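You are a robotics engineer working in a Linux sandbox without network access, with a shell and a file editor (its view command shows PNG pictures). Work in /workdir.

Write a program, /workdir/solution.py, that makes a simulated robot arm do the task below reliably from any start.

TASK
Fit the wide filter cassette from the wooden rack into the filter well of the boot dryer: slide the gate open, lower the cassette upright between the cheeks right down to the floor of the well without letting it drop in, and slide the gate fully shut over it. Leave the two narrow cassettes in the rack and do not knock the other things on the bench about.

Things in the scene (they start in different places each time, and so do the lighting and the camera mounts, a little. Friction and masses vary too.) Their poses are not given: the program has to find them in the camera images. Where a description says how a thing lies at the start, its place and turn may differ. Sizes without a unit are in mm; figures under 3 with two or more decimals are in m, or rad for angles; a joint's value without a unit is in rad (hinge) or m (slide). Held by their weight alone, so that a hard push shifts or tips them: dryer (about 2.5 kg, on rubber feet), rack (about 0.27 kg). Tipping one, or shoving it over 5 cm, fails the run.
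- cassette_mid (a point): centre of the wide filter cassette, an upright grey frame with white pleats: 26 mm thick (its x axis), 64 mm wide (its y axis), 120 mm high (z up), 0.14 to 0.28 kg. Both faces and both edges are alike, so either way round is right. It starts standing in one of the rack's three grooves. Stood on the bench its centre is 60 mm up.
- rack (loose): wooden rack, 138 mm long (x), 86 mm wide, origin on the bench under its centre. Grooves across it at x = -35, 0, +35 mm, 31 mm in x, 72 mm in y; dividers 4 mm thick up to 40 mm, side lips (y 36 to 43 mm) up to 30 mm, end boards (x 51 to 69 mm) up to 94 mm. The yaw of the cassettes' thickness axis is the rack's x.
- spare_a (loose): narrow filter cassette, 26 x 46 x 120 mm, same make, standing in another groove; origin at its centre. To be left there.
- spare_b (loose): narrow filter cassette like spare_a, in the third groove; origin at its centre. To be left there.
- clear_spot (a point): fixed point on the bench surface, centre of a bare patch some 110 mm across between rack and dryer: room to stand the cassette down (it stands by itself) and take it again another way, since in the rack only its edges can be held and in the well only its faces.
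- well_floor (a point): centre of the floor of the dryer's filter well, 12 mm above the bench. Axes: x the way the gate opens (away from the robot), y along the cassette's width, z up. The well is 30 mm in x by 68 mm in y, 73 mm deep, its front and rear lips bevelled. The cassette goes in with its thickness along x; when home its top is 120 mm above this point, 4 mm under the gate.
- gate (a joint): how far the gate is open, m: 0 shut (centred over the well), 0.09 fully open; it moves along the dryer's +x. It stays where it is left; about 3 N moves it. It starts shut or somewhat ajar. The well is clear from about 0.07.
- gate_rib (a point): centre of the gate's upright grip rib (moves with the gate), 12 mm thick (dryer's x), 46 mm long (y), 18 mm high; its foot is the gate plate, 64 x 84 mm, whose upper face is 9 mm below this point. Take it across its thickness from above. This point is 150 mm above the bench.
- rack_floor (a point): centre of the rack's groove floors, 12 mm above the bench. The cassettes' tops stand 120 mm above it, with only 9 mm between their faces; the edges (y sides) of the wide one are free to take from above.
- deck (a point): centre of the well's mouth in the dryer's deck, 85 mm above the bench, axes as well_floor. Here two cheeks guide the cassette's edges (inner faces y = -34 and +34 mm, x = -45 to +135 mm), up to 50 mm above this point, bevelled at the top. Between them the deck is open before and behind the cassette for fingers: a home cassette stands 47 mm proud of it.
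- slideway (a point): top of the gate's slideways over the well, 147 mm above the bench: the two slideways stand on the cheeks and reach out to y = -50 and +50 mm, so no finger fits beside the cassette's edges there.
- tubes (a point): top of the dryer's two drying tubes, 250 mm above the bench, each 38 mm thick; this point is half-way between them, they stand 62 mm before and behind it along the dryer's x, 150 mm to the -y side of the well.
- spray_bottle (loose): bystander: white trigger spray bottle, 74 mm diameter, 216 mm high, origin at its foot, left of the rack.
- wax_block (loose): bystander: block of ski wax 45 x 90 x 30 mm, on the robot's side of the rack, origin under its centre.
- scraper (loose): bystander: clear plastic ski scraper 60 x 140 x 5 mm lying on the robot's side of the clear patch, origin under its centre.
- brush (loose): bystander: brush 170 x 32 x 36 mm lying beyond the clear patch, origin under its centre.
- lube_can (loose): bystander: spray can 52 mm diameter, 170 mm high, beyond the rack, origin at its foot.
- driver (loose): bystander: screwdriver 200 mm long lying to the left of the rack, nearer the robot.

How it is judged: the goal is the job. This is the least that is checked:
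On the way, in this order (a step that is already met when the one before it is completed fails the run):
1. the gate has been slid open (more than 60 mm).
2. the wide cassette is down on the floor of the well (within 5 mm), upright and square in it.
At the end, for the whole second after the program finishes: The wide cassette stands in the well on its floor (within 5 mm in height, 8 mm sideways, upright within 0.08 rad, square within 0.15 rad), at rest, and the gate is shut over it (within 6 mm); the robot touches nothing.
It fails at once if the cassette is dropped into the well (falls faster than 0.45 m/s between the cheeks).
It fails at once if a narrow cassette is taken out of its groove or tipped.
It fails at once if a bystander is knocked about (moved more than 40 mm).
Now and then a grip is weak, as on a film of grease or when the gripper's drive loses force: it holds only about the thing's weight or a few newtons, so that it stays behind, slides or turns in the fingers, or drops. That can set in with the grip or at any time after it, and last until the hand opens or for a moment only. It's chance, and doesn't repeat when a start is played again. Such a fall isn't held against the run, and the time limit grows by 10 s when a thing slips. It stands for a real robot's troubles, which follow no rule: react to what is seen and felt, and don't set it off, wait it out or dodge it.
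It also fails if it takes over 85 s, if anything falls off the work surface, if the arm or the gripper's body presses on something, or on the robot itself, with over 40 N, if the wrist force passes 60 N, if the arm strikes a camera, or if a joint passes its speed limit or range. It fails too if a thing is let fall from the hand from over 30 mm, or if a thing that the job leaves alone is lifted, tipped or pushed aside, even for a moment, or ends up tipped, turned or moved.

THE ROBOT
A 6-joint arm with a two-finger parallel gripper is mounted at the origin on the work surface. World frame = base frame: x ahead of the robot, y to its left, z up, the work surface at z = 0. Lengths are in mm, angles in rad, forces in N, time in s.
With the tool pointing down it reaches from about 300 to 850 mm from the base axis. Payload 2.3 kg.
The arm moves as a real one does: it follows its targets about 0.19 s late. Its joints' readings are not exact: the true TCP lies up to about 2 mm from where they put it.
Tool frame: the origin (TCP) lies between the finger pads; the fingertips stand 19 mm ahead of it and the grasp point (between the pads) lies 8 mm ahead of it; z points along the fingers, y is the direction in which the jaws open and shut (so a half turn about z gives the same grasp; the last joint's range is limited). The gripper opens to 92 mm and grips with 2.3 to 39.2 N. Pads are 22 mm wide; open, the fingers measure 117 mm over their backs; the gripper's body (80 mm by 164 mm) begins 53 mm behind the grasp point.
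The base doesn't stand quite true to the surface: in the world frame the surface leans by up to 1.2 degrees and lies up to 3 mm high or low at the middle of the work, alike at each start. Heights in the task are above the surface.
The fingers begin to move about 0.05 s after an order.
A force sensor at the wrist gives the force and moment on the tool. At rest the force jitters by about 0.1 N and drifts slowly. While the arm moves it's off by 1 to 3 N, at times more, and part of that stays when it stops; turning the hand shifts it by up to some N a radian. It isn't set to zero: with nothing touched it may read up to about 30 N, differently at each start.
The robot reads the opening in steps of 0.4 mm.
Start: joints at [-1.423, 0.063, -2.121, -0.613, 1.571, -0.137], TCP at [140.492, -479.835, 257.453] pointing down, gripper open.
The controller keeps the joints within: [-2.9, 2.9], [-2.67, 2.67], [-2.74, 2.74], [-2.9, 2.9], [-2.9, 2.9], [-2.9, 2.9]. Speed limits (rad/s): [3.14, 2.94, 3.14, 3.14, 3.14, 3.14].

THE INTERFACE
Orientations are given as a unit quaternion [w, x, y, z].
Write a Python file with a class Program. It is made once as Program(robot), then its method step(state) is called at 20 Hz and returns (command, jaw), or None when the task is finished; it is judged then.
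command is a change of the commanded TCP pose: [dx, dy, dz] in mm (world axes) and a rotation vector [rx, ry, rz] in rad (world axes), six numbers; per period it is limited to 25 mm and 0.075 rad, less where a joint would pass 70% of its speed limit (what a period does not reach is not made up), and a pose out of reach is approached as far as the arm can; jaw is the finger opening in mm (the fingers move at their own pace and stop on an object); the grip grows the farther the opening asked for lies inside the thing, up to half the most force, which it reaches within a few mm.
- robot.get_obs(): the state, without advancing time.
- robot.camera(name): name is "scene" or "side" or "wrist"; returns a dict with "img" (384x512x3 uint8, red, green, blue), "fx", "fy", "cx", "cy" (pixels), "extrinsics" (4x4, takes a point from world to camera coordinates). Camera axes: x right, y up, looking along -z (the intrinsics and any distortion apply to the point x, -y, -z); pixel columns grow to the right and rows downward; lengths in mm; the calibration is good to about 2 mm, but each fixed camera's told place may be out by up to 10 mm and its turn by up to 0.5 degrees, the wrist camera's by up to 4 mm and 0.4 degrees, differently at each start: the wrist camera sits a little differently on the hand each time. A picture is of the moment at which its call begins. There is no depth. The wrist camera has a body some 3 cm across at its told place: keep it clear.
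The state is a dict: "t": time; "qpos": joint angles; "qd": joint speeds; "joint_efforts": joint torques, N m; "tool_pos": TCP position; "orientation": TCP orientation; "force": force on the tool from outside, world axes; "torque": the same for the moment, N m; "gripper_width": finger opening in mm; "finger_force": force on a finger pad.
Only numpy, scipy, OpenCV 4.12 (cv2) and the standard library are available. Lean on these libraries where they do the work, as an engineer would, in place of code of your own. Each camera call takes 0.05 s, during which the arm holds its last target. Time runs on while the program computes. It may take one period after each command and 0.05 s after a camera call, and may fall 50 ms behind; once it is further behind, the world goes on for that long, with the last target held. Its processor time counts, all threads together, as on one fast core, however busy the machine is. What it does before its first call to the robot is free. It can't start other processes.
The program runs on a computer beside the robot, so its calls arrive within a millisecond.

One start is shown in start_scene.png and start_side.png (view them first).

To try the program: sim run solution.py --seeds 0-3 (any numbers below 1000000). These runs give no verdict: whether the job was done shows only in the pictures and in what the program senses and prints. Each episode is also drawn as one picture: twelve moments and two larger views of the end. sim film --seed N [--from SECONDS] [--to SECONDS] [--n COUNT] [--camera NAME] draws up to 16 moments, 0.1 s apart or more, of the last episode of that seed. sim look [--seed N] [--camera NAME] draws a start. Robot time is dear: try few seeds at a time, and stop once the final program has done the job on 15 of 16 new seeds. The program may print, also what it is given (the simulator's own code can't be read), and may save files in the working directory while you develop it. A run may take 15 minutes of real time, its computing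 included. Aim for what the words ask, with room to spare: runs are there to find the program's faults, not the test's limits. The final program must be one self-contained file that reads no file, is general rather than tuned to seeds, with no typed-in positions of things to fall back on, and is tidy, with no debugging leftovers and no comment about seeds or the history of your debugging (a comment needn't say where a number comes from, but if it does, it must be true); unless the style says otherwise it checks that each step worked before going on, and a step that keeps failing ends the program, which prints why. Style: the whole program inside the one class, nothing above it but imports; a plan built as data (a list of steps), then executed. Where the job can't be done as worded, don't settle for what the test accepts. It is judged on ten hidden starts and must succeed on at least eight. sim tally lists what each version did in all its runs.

View /workdir/start_scene.png

View /workdir/start_side.png

```bash
cd /workdir; ls -la; sim --help; nproc; python3 -c "import matplotlib; print(matplotlib.__version__)"; python3 --version
```

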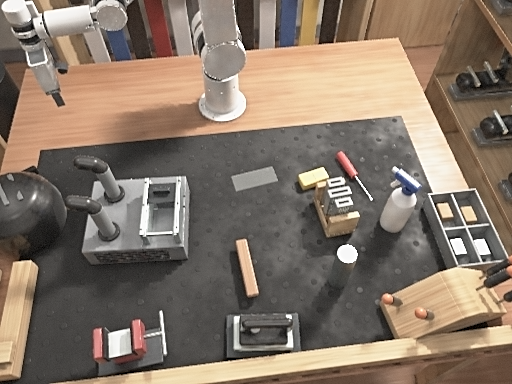

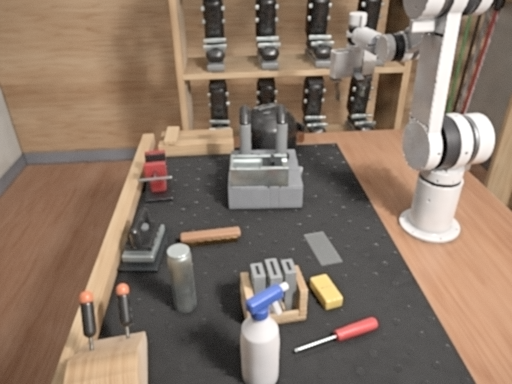

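```text
total 580
drwxr-xr-x  3 agent agent   4096 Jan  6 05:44 .
drwxr-xr-x 23 root  root    4096 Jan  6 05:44 ..
drwxr-xr-x  2 agent agent   4096 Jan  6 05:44 pics
-rw-r--r--  1 agent agent 310710 Jan  1  1970 start_scene.png
-rw-r--r--  1 agent agent 268253 Jan  1  1970 start_side.png
usage: sim [-h] {run,look,film,tally} ...

positional arguments:
  {run,look,film,tally}

options:
  -h, --help            show this help message and exit
4
Python 3.13.15
Traceback (most recent call last):
  File "<string>", line 1, in <module>
    import matplotlib; print(matplotlib.__version__)
    ^^^^^^^^^^^^^^^^^
ModuleNotFoundError: No module named 'matplotlib'
```

```bash
cd /workdir; for c in run look film tally; do sim $c --help; done; ls pics; sim tally; python3 -c "import scipy,numpy;print(scipy.__version__,numpy.__version__)"
```

```bash
cd /workdir; for s in 1 2 3; do sim look --seed $s; done; sim look --seed 1 --camera wrist; ls pics
```

```text
usage: sim run [-h] [--seeds SEEDS] [--film] program

positional arguments:
  program

options:
  -h, --help     show this help message and exit
  --seeds SEEDS
  --film
usage: sim look [-h] [--seed SEED] [--camera CAMERA]

options:
  -h, --help       show this help message and exit
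  --seed SEED
  --camera CAMERA
usage: sim film [-h] [--seed SEED] [--from START] [--to STOP] [--n N]
                [--camera CAMERA]

options:
  -h, --help       show this help message and exit
  --seed SEED
  --from START
  --to STOP
  --n N
  --camera CAMERA
usage: sim tally [-h] [program]

positional arguments:
  program

options:
  -h, --help  show this help message and exit
no runs yet
1.16.1 2.3.5
```

```text
picture: /workdir/pics/look_1.png
picture: /workdir/pics/look_2.png
picture: /workdir/pics/look_3.png
picture: /workdir/pics/look_4.png
look_1.png
look_2.png
look_3.png
look_4.png
```

View /workdir/pics/look_1.png

View /workdir/pics/look_2.png

View /workdir/pics/look_3.png

View /workdir/pics/look_4.png

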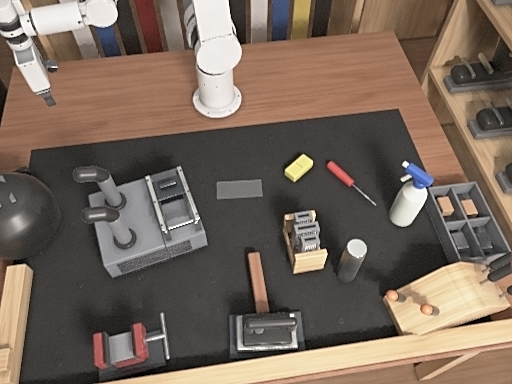

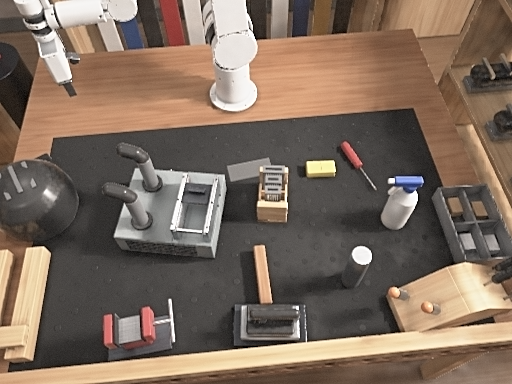

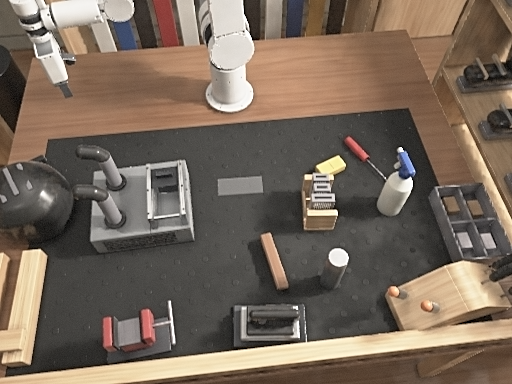

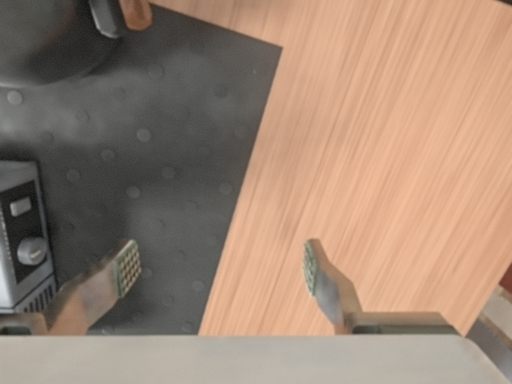

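```bash
mkdir -p /workdir/dev/d && cd /workdir && cat > dev/p0.py <<'E'
import numpy as np, pickle, time
np.set_printoptions(precision=3,suppress=True)
class Program:
    def __init__(s,robot):
        s.r=robot
        o=robot.get_obs(); print(o)
        d={}
        for n in ('scene','side','wrist'):
            c=robot.camera(n); d[n]=c
            print(n,{k:v for k,v in c.items() if k!='img'})
            print(np.linalg.inv(c['extrinsics']))
        pickle.dump((o,d),open('/workdir/dev/d/start_%d.pkl'%(time.time_ns()%10**9),'wb'))
    def step(s,st): return None
E
sim run dev/p0.py --seeds 2; ls dev/d
```

```text
seed 2: ran (1.45 s)
  peaks (forces smoothed over 0.04 s; joint_speed as a share of its limit): {'wrist_N': 0.01, 'joint_speed': 0.0}
  printed:
    {'t': 0.0, 'qpos': array([-1.423,  0.063, -2.122, -0.613,  1.571, -0.137]), 'qd': array([-0.001, -0.001,  0.001,  0.   ,  0.001, -0.001]), 'joint_efforts': array([ -0.238, -18.127,  13.747,  -3.738,  -0.016,  -0.029]), 'tool_pos': array([ 140.433, -479.384,  256.912]), 'orientation': array([-0.001,  0.8  , -0.6  , -0.001]), 'force': array([ -0.479,  -4.64 , -18.06 ]), 'torque': array([ 0.091, -0.275,  0.069]), 'finger_force': 0.0, 'gripper_width': 91.80400000000002}
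    scene {'fx': 433.84554182145297, 'fy': 433.84554182145297, 'cx': 256.3180726616544, 'cy': 195.07383536160046, 'extrinsics': array([[    0.095,     0.995,    -0.   ,   -95.63 ],
           [   -0.855,     0.082,     0.512,   367.636],
           [    0.51 ,    -0.048,     0.859, -1569.832],
           [    0.   ,     0.   ,     0.   ,     1.   ]])}
    [[   0.095   -0.855    0.51  1123.71 ]
     [   0.995    0.082   -0.048  -10.953]
     [  -0.       0.512    0.859 1160.098]
     [   0.       0.       0.       1.   ]]
    side {'fx': 428.8549511176318, 'fy': 428.8549511176318, 'cx': 254.97940015786293, 'cy': 199.01792097866837, 'extrinsics': array([[   -0.999,     0.049,    -0.014,   542.911],
           [   -0.037,    -0.52 ,     0.853,   -92.097],
           [    0.035,     0.852,     0.522, -1316.058],
           [    0.   ,     0.   ,     0.   ,     1.   ]])}
    [[  -0.999   -0.037    0.035  584.531]
     [   0.049   -0.52     0.852 1047.318]
     [  -0.014    0.853    0.522  772.459]
     [   0.       0.       0.       1.   ]]
    wrist {'fx': 300.9302404684037, 'fy': 300.9302404684037, 'cx': 255.7038115863849, 'cy': 193.10088123140625, 'extrinsics': array([[  -0.959,   -0.282,   -0.001,  -17.924],
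           [   0.269,   -0.914,   -0.303, -437.45 ],
           [   0.084,   -0.291,    0.953, -546.893],
           [   0.   ,    0.   ,    0.   ,    1.   ]])}
    [[  -0.959    0.269    0.084  146.516]
     [  -0.282   -0.914   -0.291 -564.174]
     [  -0.001   -0.303    0.953  388.609]
     [   0.       0.       0.       1.   ]]
1 run
start_832678553.pkl
```

```bash
cd /workdir && cat > dev/u.py <<'E'
import numpy as np, cv2, pickle, glob
np.set_printoptions(precision=3,suppress=True,linewidth=150)
def proj(c,P):
    P=np.atleast_2d(P).astype(float); E=c['extrinsics']; Q=P@E[:3,:3].T+E[:3,3]
    return np.c_[c['cx']+c['fx']*Q[:,0]/-Q[:,2], c['cy']-c['fy']*Q[:,1]/-Q[:,2]]
def ray(c,u,v):
    T=np.linalg.inv(c['extrinsics']); d=T[:3,:3]@np.array([(u-c['cx'])/c['fx'],-(v-c['cy'])/c['fy'],-1]); return T[:3,3],d
def back(c,u,v,z):
    o,d=ray(c,u,v); return o+d*(z-o[2])/d[2]
def save(n,img): cv2.imwrite('/workdir/dev/'+n,img[...,::-1] if img.ndim==3 else img)
E
cd dev; python3 -c "
from u import *
o,d=pickle.load(open(glob.glob('d/start*')[0],'rb'))
c=d['scene']
for n,u,v,z in [('gate',198,190,150),('rack',273,185,130),('scraper',250,170,0),('brush',263,275,30),('can',356,281,0),('bottle',393,222,0),('wax',320,168,30),('mat',52,137,0),('mat',415,109,0),('mat',20,375,0),('mat',450,320,0)]: print(n,back(c,u,v,z))
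save('t.png',cv2.resize(c['img'][120:320,90:360],None,fx=4,fy=4,interpolation=cv2.INTER_CUBIC))
"
```

View /workdir/dev/t.png

```text
gate [ 492.996 -110.898  150.   ]
rack [484.063  96.842 130.   ]
scraper [339.546  43.174   0.   ]
brush [707.84   46.814  30.   ]
can [738.872 304.298   0.   ]
bottle [567.924 453.984   0.   ]
wax [373.256 261.916  30.   ]
mat [ 141.612 -611.946    0.   ]
mat [136.352 645.792   0.   ]
mat [ 899.559 -582.457    0.   ]
mat [868.828 529.987   0.   ]
```

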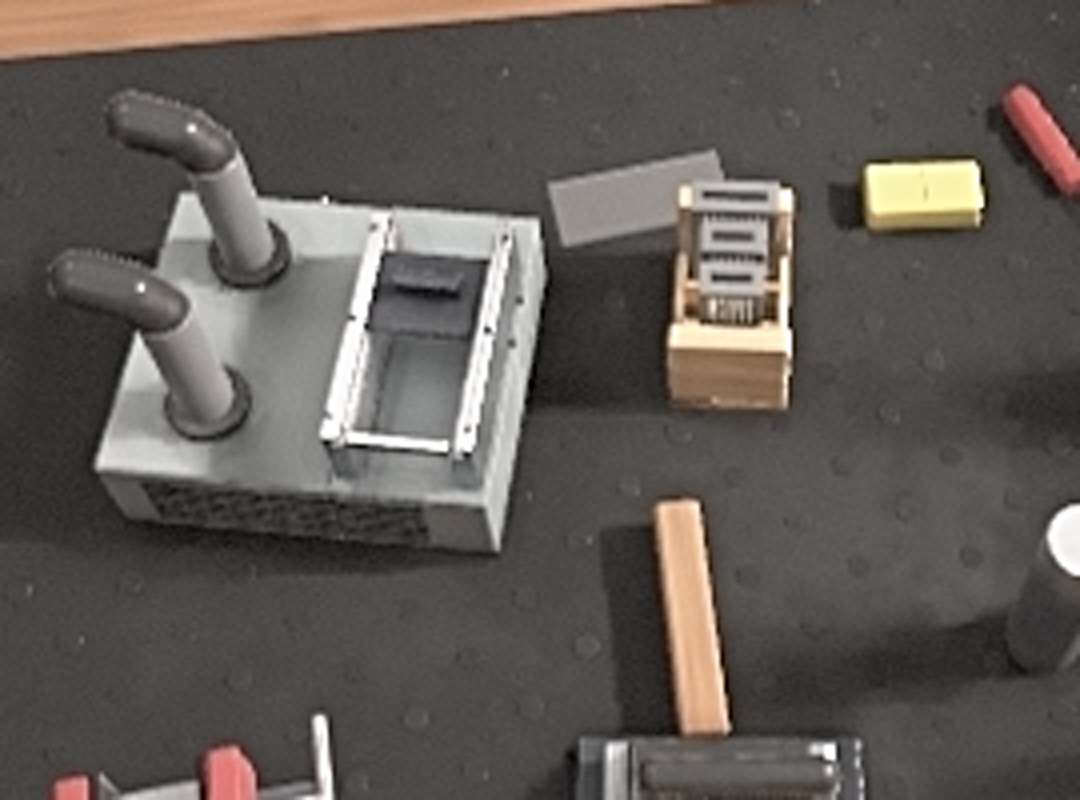

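```bash
cd /workdir && cat > dev/p1.py <<'E'
import numpy as np, pickle, time
from scipy.spatial.transform import Rotation as Rot
np.set_printoptions(precision=3,suppress=True)
def down(yaw): return Rot.from_euler('z',yaw)*Rot.from_euler('x',np.pi)
class Program:
    def __init__(s,robot):
        s.r=robot; s.st=robot.get_obs()
        s.p=s.st['tool_pos'].copy(); s.R=Rot.from_quat(s.st['orientation'],scalar_first=True)
        s.g=s.run(); s.log=[]; s.shots=[]; s.jaw=92
    def move(s,p,yaw,v=300,w=1.2):
        p0,R0=s.p.copy(),s.R; p=np.array(p,float); rv=(down(yaw)*R0.inv()).as_rotvec()
        T=max(np.linalg.norm(p-p0)/v,np.linalg.norm(rv)/w,.2)*1.5; n=int(np.ceil(T/.05))
        for i in range(1,n+1):
            a=i/n; a=a*a*(3-2*a); q=p0+a*(p-p0); R=Rot.from_rotvec(a*rv)*R0
            c=np.r_[q-s.p,(R*s.R.inv()).as_rotvec()]; s.p,s.R=q,R
            yield c
        for i in range(12): yield np.zeros(6)
        print(round(s.st['t'],2),s.p,s.st['tool_pos']-s.p,(Rot.from_quat(s.st['orientation'],scalar_first=True)*s.R.inv()).as_rotvec(),s.st['qpos'],s.st['force'])
        s.shots.append((s.r.get_obs(),s.r.camera('wrist')))
    def run(s):
        s.fix={n:s.r.camera(n) for n in ('scene','side')}
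        yield from s.move([250,-400,350],-1)
        yield from s.move([480,-110,330],0)
        yield from s.move([510,-110,250],0)
        yield from s.move([520,-110,250],1.4)
        yield from s.move([500,-110,200],1.4)
        yield from s.move([480,97,300],1.4)
        yield from s.move([480,97,200],1.4)
        yield from s.move([480,97,200],0)
        yield from s.move([480,97,170],0)
        s.jaw=40
        yield from s.move([480,97,200],-1.4)
        pickle.dump((s.fix,s.shots,s.log),open('/workdir/dev/d/survey.pkl','wb'))
    def step(s,st):
        s.st=st; s.log.append((st,s.p.copy()))
        c=next(s.g,None)
        return None if c is None else (c,s.jaw)
E
sim run dev/p1.py --seeds 2; cd dev; python3 -c "
from u import *
f,sh,l=pickle.load(open('d/survey.pkl','rb'))
im=[cv2.resize(c['img'],None,fx=1.5,fy=1.5,interpolation=cv2.INTER_CUBIC) for o,c in sh]
save('t.png',np.vstack([np.hstack(im[1:3]),np.hstack(im[3:5])]))
save('t2.png',np.vstack([np.hstack(im[5:7]),np.hstack(im[8:10])]))
"
```

View /workdir/dev/t.png

View /workdir/dev/t2.png

```text
seed 2: ran (18.75 s)
  peaks (forces smoothed over 0.04 s; joint_speed as a share of its limit): {'wrist_N': 1.04, 'joint_speed': 0.38}
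  printed:
    1.55 [ 250. -400.  350.] [-0.311 -0.587  0.253] [-0.001 -0.    -0.001] [-1.159 -0.139 -1.991 -0.281  1.571 -0.158] [ -0.314  -4.542 -18.089]
    4.1 [ 480. -110.  330.] [-0.142 -0.676  0.616] [-0.    -0.002 -0.001] [-0.366 -0.063 -1.988 -0.356  1.571 -0.365] [ -0.617  -4.21  -17.998]
    5.2 [ 510. -110.  250.] [ 0.267 -0.569  2.289] [-0.001 -0.005  0.   ] [-0.345  0.129 -2.07  -0.633  1.571 -0.345] [ -0.57   -3.966 -18.326]
    7.6 [ 520. -110.  250.] [ 0.028 -0.443  0.508] [ 0.001 -0.001 -0.   ] [-0.339  0.157 -2.039 -0.626  1.572 -1.739] [ -1.553  -3.876 -17.97 ]
    8.6 [ 500. -110.  200.] [ 0.426 -0.418  1.116] [ 0.001 -0.001  0.   ] [-0.351  0.214 -2.173 -0.817  1.572 -1.752] [ -1.215  -4.054 -18.254]
    10.45 [480.  97. 300.] [-0.003 -0.794  0.473] [ 0.002 -0.    -0.001] [ 0.057 -0.034 -2.064 -0.459  1.572 -1.342] [ -1.329  -4.069 -18.162]
    11.6 [480.  97. 200.] [ 0.435 -0.402  1.97 ] [ 0.002 -0.003 -0.   ] [ 0.058  0.16  -2.242 -0.835  1.572 -1.342] [ -1.46   -4.015 -18.09 ]
    14.0 [480.  97. 200.] [ 0.091 -0.444  0.57 ] [-0.    -0.002  0.   ] [ 0.059  0.163 -2.244 -0.837  1.571  0.059] [ -0.417  -4.083 -18.13 ]
    15.0 [480.  97. 170.] [ 0.44  -0.394  1.313] [-0.    -0.003  0.   ] [ 0.059  0.245 -2.28  -0.957  1.571  0.059] [ -0.73   -3.972 -18.029]
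    17.4 [480.  97. 200.] [-0.008 -0.451  0.422] [-0.002  0.     0.   ] [ 0.059  0.163 -2.243 -0.835  1.569  1.459] [ -0.614  -4.686 -18.248]
seed 2 drawn, picture: /workdir/pics/film_2_2.png
1 run
```

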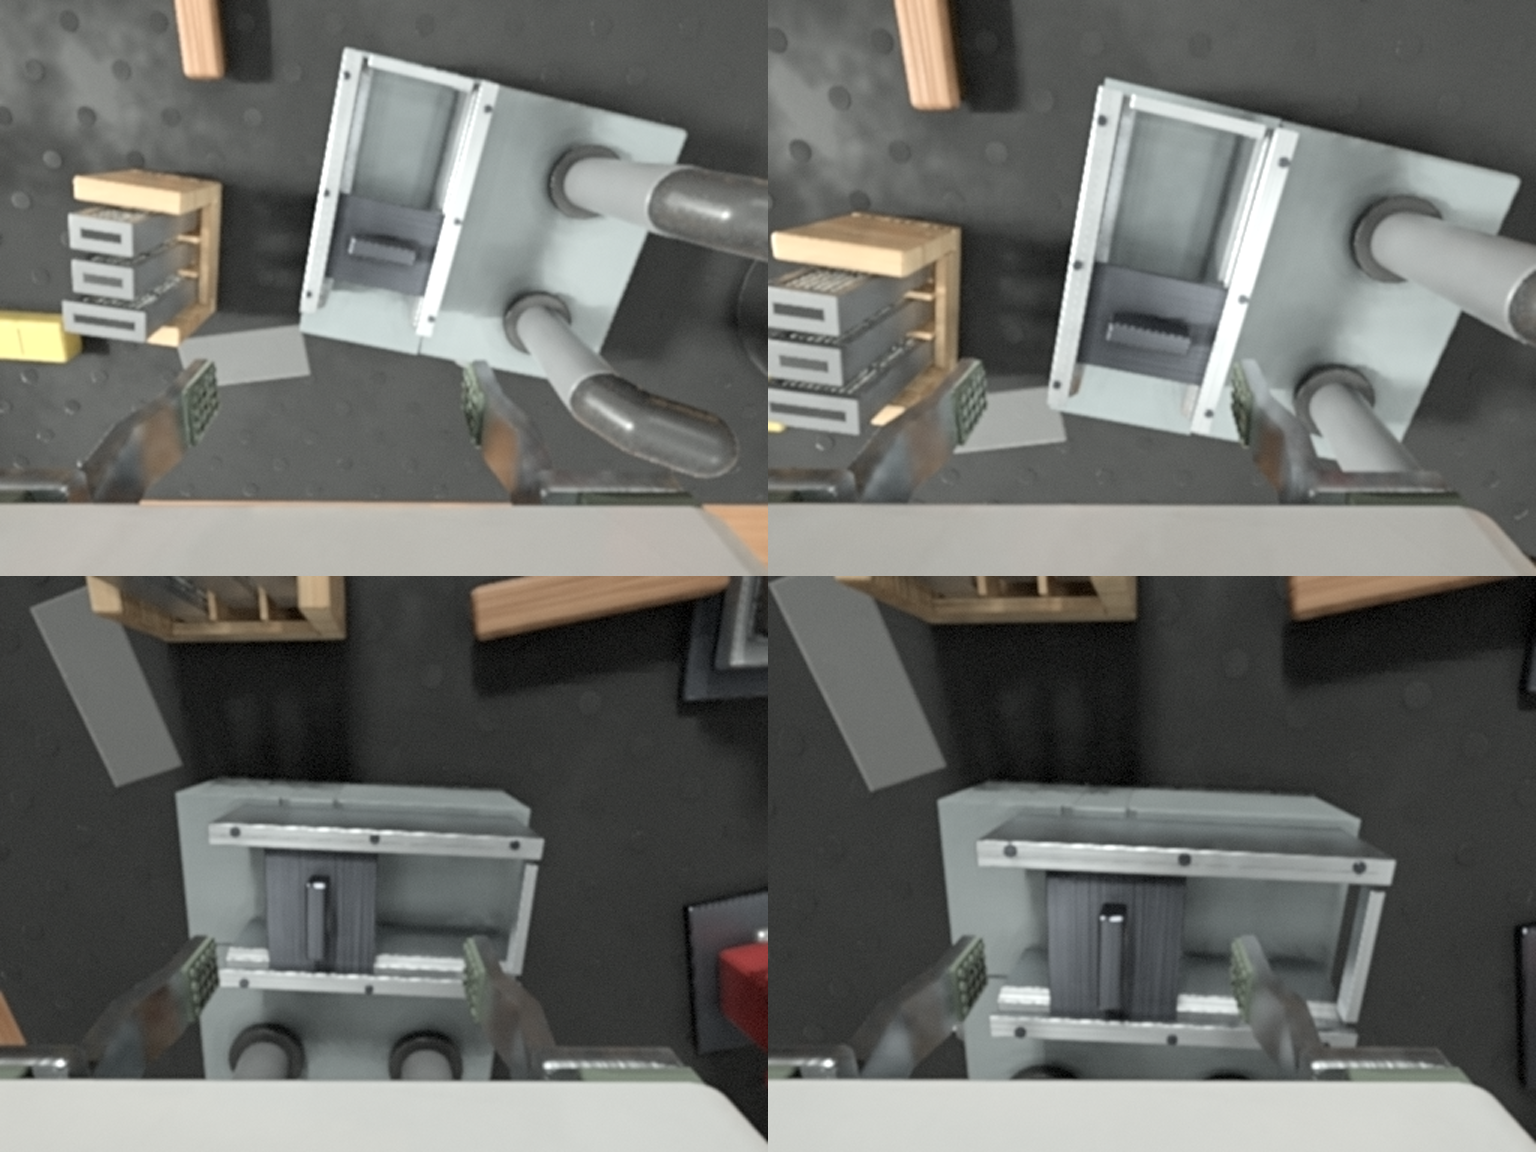

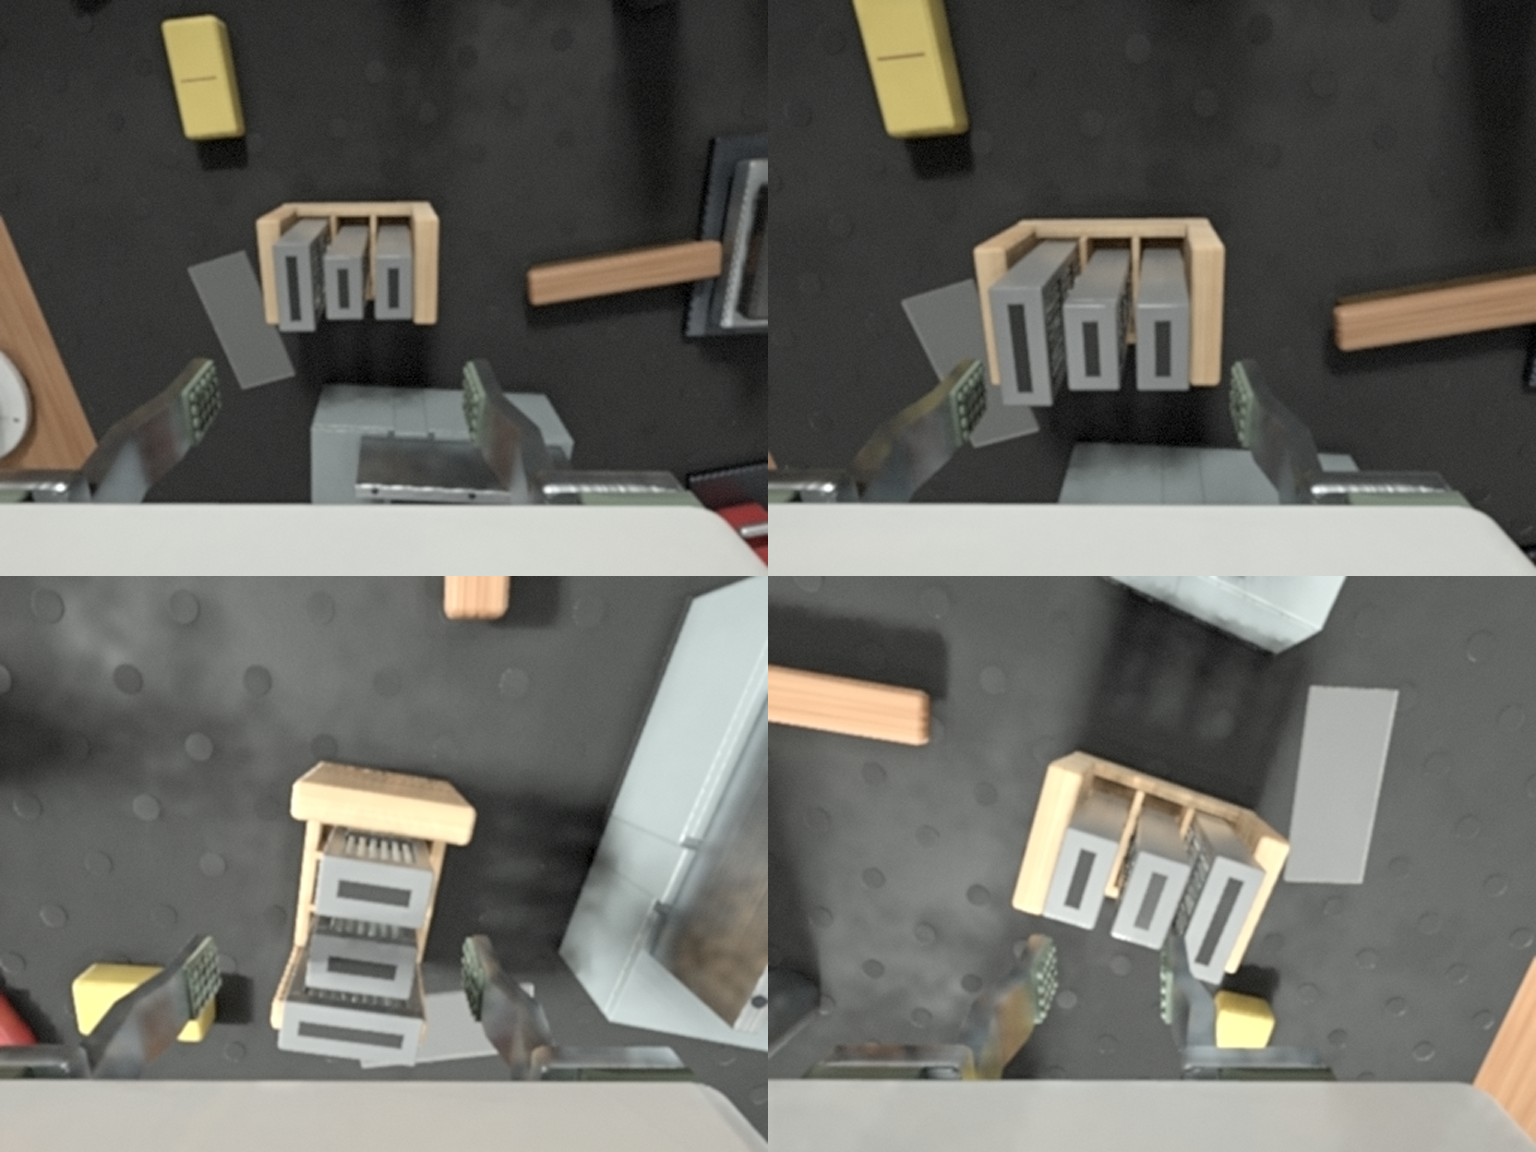

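```bash
cd /workdir/dev; cat > a1.py <<'E'
from u import *
from scipy.optimize import least_squares
from scipy.spatial.transform import Rotation as Rot
f,sh,l=pickle.load(open('d/survey.pkl','rb'))
for o,c in sh:
    T=np.eye(4); T[:3,:3]=Rot.from_quat(o['orientation'],scalar_first=True).as_matrix(); T[:3,3]=o['tool_pos']
    M=np.linalg.inv(T)@np.linalg.inv(c['extrinsics']); print(M[:3,3],Rot.from_matrix(M[:3,:3]).as_rotvec())
pts={1:{0:(309,294),1:(327,192),2:(346,75),3:(431,319),4:(458,221),5:(487,108)},
2:{0:(1057-768,384),1:(1078-768,265),2:(1102-768,120),3:(1209-768,413),4:(1242-768,299),5:(1283-768,162)},
3:{0:(235,832-576),1:(374,839-576),2:(514,845-576),3:(244,983-576),4:(369,989-576)},
4:{0:(1010-768,851-576),1:(1184-768,860-576),2:(1359-768,867-576),3:(1020-768,1032-576),4:(1172-768,1040-576)}}
obs=[]
for k,d in pts.items():
    g=cv2.cvtColor(sh[k][1]['img'],cv2.COLOR_RGB2GRAY).astype(np.float32)
    b=cv2.GaussianBlur(g,(0,0),3)-cv2.GaussianBlur(g,(0,0),1.8)
    for i,(u,v) in d.items():
        u=(u+.5)/1.5-.5; v=(v+.5)/1.5-.5
        obs.append((k,i,u,v))
def res(x):
    D=np.eye(4); D[:3,:3]=Rot.from_rotvec(x[3:6]).as_matrix(); D[:3,3]=x[:3]
    P=x[6:].reshape(6,3); r=[]
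    for k,i,u,v in obs:
        c=dict(sh[k][1]); c['extrinsics']=D@c['extrinsics']; r+=list(proj(c,P[i])[0]-(u,v))
    return np.r_[r,x[:3]/6,x[3:6]/.008]
x=np.r_[np.zeros(6),np.tile([500,-100,147],6)]
s=least_squares(res,x); print(s.x[:6],s.fun); P=s.x[6:].reshape(6,3); print(P)
print(np.linalg.norm(P[:,None]-P[None],axis=2))
E
python3 a1.py; python3 -c "
from u import *
f,sh,l=pickle.load(open('d/survey.pkl','rb'))
save('t.png',np.vstack([cv2.resize(sh[4][1]['img'][130:340,100:440],None,fx=4,fy=4,interpolation=cv2.INTER_CUBIC),cv2.resize(sh[7][1]['img'][110:320,100:440],None,fx=4,fy=4,interpolation=cv2.INTER_CUBIC)]))"
```

View /workdir/dev/t.png

```text
[  82.874   17.954 -131.831] [2.058 2.056 0.318]
[  82.874   17.955 -131.834] [2.058 2.056 0.318]
[  82.875   17.953 -131.834] [2.058 2.056 0.318]
[  82.875   17.953 -131.832] [2.058 2.056 0.318]
[  82.874   17.954 -131.833] [2.058 2.056 0.318]
[  82.873   17.955 -131.834] [2.058 2.056 0.318]
[  82.874   17.954 -131.833] [2.058 2.056 0.318]
[  82.873   17.954 -131.83 ] [2.058 2.056 0.318]
[  82.875   17.954 -131.833] [2.058 2.056 0.318]
[  82.874   17.954 -131.832] [2.058 2.056 0.318]
[ 0.493 -2.379 -0.618  0.001 -0.005 -0.004] [-0.168 -0.236 -0.275  0.517  0.108  0.225 -0.029 -0.26  -0.731  0.096 -0.256  0.144  0.141 -0.014  0.089 -0.314 -0.05  -0.065  0.115  0.093  0.612
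 -0.066  0.199 -0.112 -0.09  -0.     0.133  0.08   0.131 -0.172 -0.07  -0.145 -0.108  0.023 -0.066  0.035 -0.007  0.024 -0.005  0.1   -0.05   0.068
  0.087 -0.052  0.082 -0.396 -0.103  0.187 -0.665 -0.485]
[[ 461.858  -70.814  146.286]
 [ 535.074  -86.763  147.539]
 [ 608.384 -101.944  148.512]
 [ 442.5   -161.569  145.975]
 [ 515.925 -177.019  147.532]
 [ 588.957 -191.813  150.936]]
[[  0.     74.944 149.813  92.797 119.182 175.547]
 [ 74.944   0.     74.872 119.03   92.265 118.111]
 [149.813  74.872   0.    176.292 119.104  91.976]
 [ 92.797 119.03  176.292   0.     75.049 149.629]
 [119.182  92.265 119.104  75.049   0.     74.593]
 [175.547 118.111  91.976 149.629  74.593   0.   ]]
```

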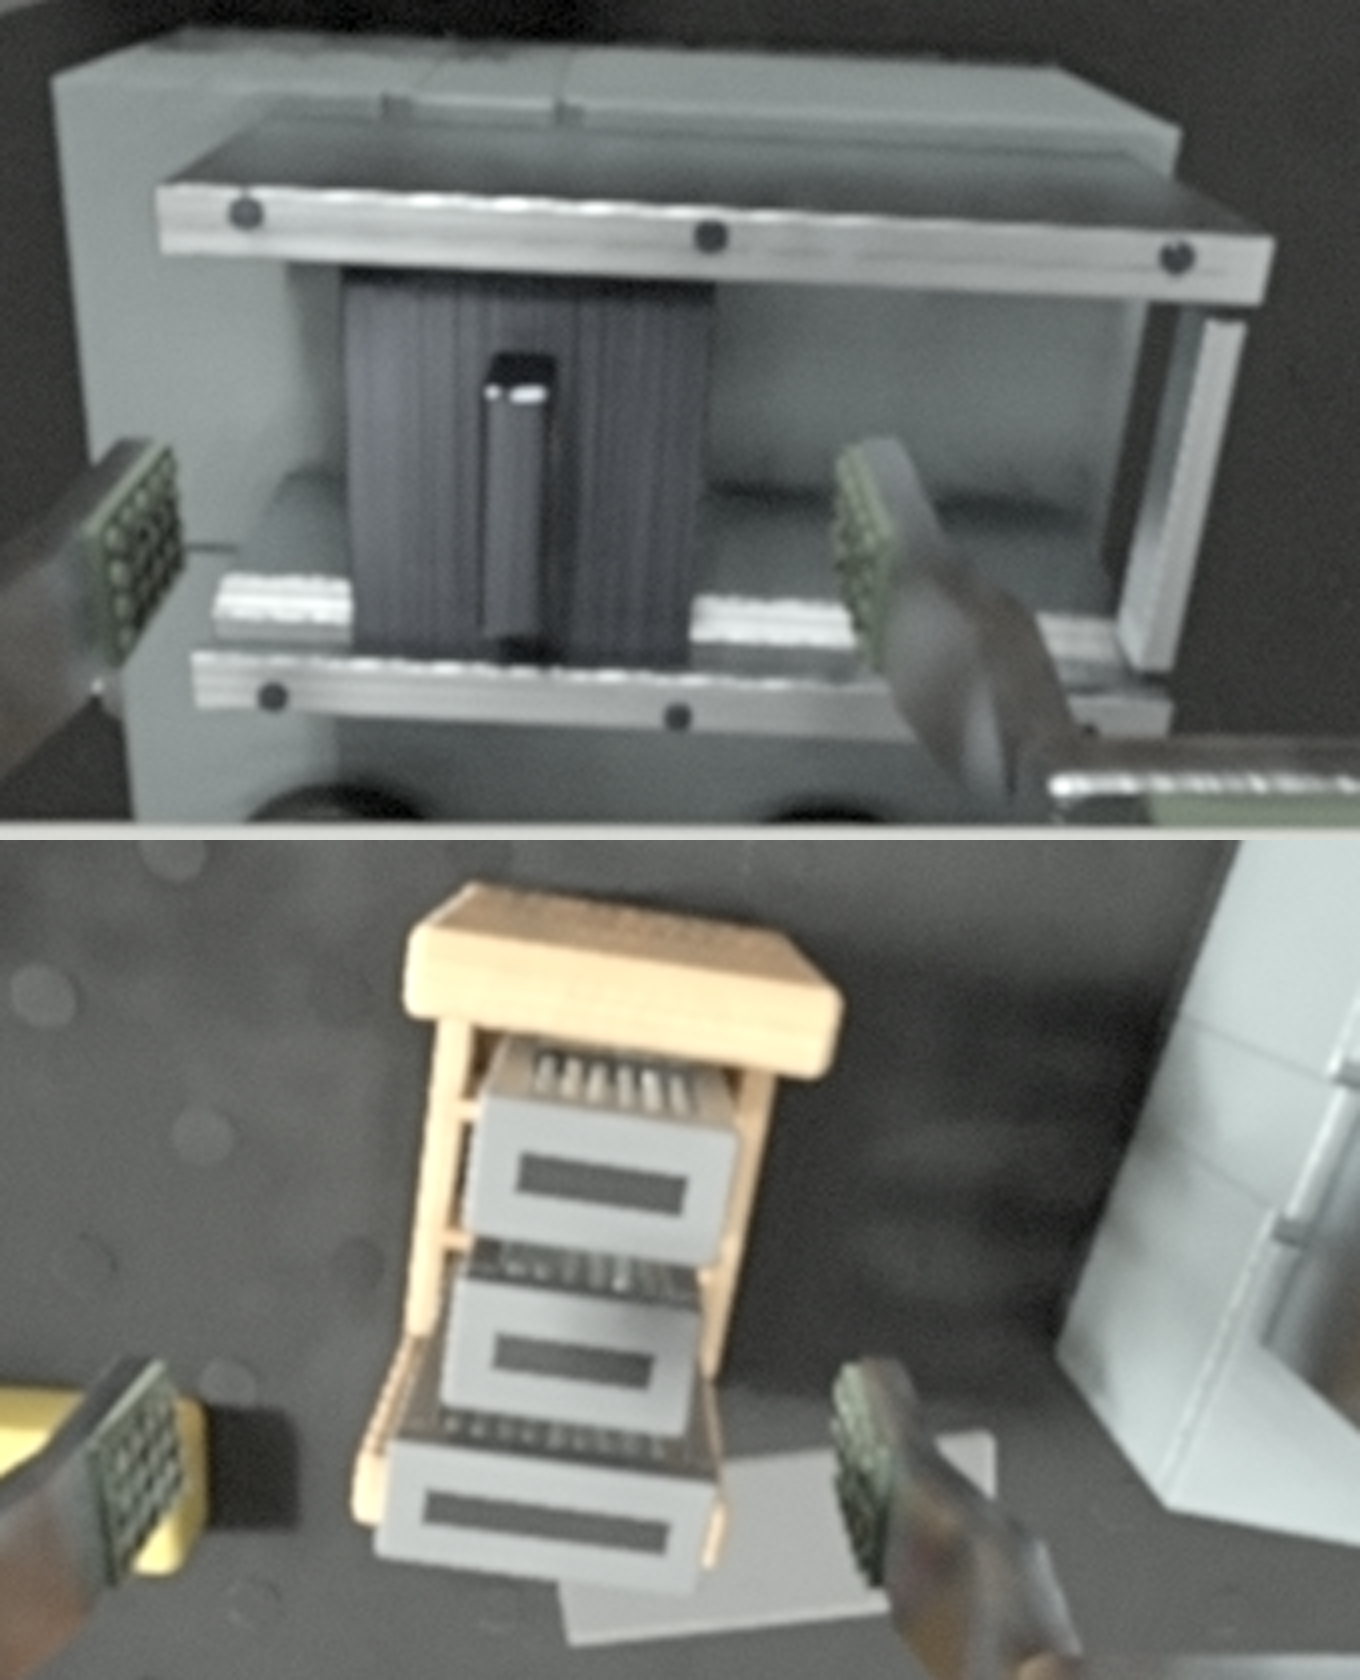

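```bash
cd /workdir && cat > dev/p0.py <<'E'
import pickle, time
class Program:
    def __init__(s,robot):
        d={n:robot.camera(n) for n in ('scene','side','wrist')}
        n='/workdir/dev/d/st_%d.pkl'%(time.time_ns()); print(n)
        pickle.dump(d,open(n,'wb'))
    def step(s,st): return None
E
sim run dev/p0.py --seeds 0-19 > dev/o.txt; cd dev; python3 - <<'E'
import re,os
t=open('o.txt').read()
for m in re.finditer(r'seed (\d+): ran.*?(/workdir\S+pkl)',t,re.S): os.rename(m[2],'d/s%s.pkl'%m[1])
E
cat >> u.py <<'E'
def ortho(c,z,x0,x1,y0,y1,res):
    xs=np.arange(x1,x0,-res); ys=np.arange(y1,y0,-res); X,Y=np.meshgrid(xs,ys,indexing='ij')
    uv=proj(c,np.c_[X.ravel(),Y.ravel(),np.full(X.size,z)]).astype(np.float32).reshape(*X.shape,2)
    return cv2.remap(c['img'],uv,None,cv2.INTER_CUBIC)
E
python3 -c "
from u import *
im=[ortho(pickle.load(open('d/s%d.pkl'%i,'rb'))['scene'],0,150,850,-500,550,2.5) for i in range(20)]
save('t.png',np.vstack([np.hstack(im[i:i+4]) for i in range(0,20,4)]))"
```

View /workdir/dev/t.png

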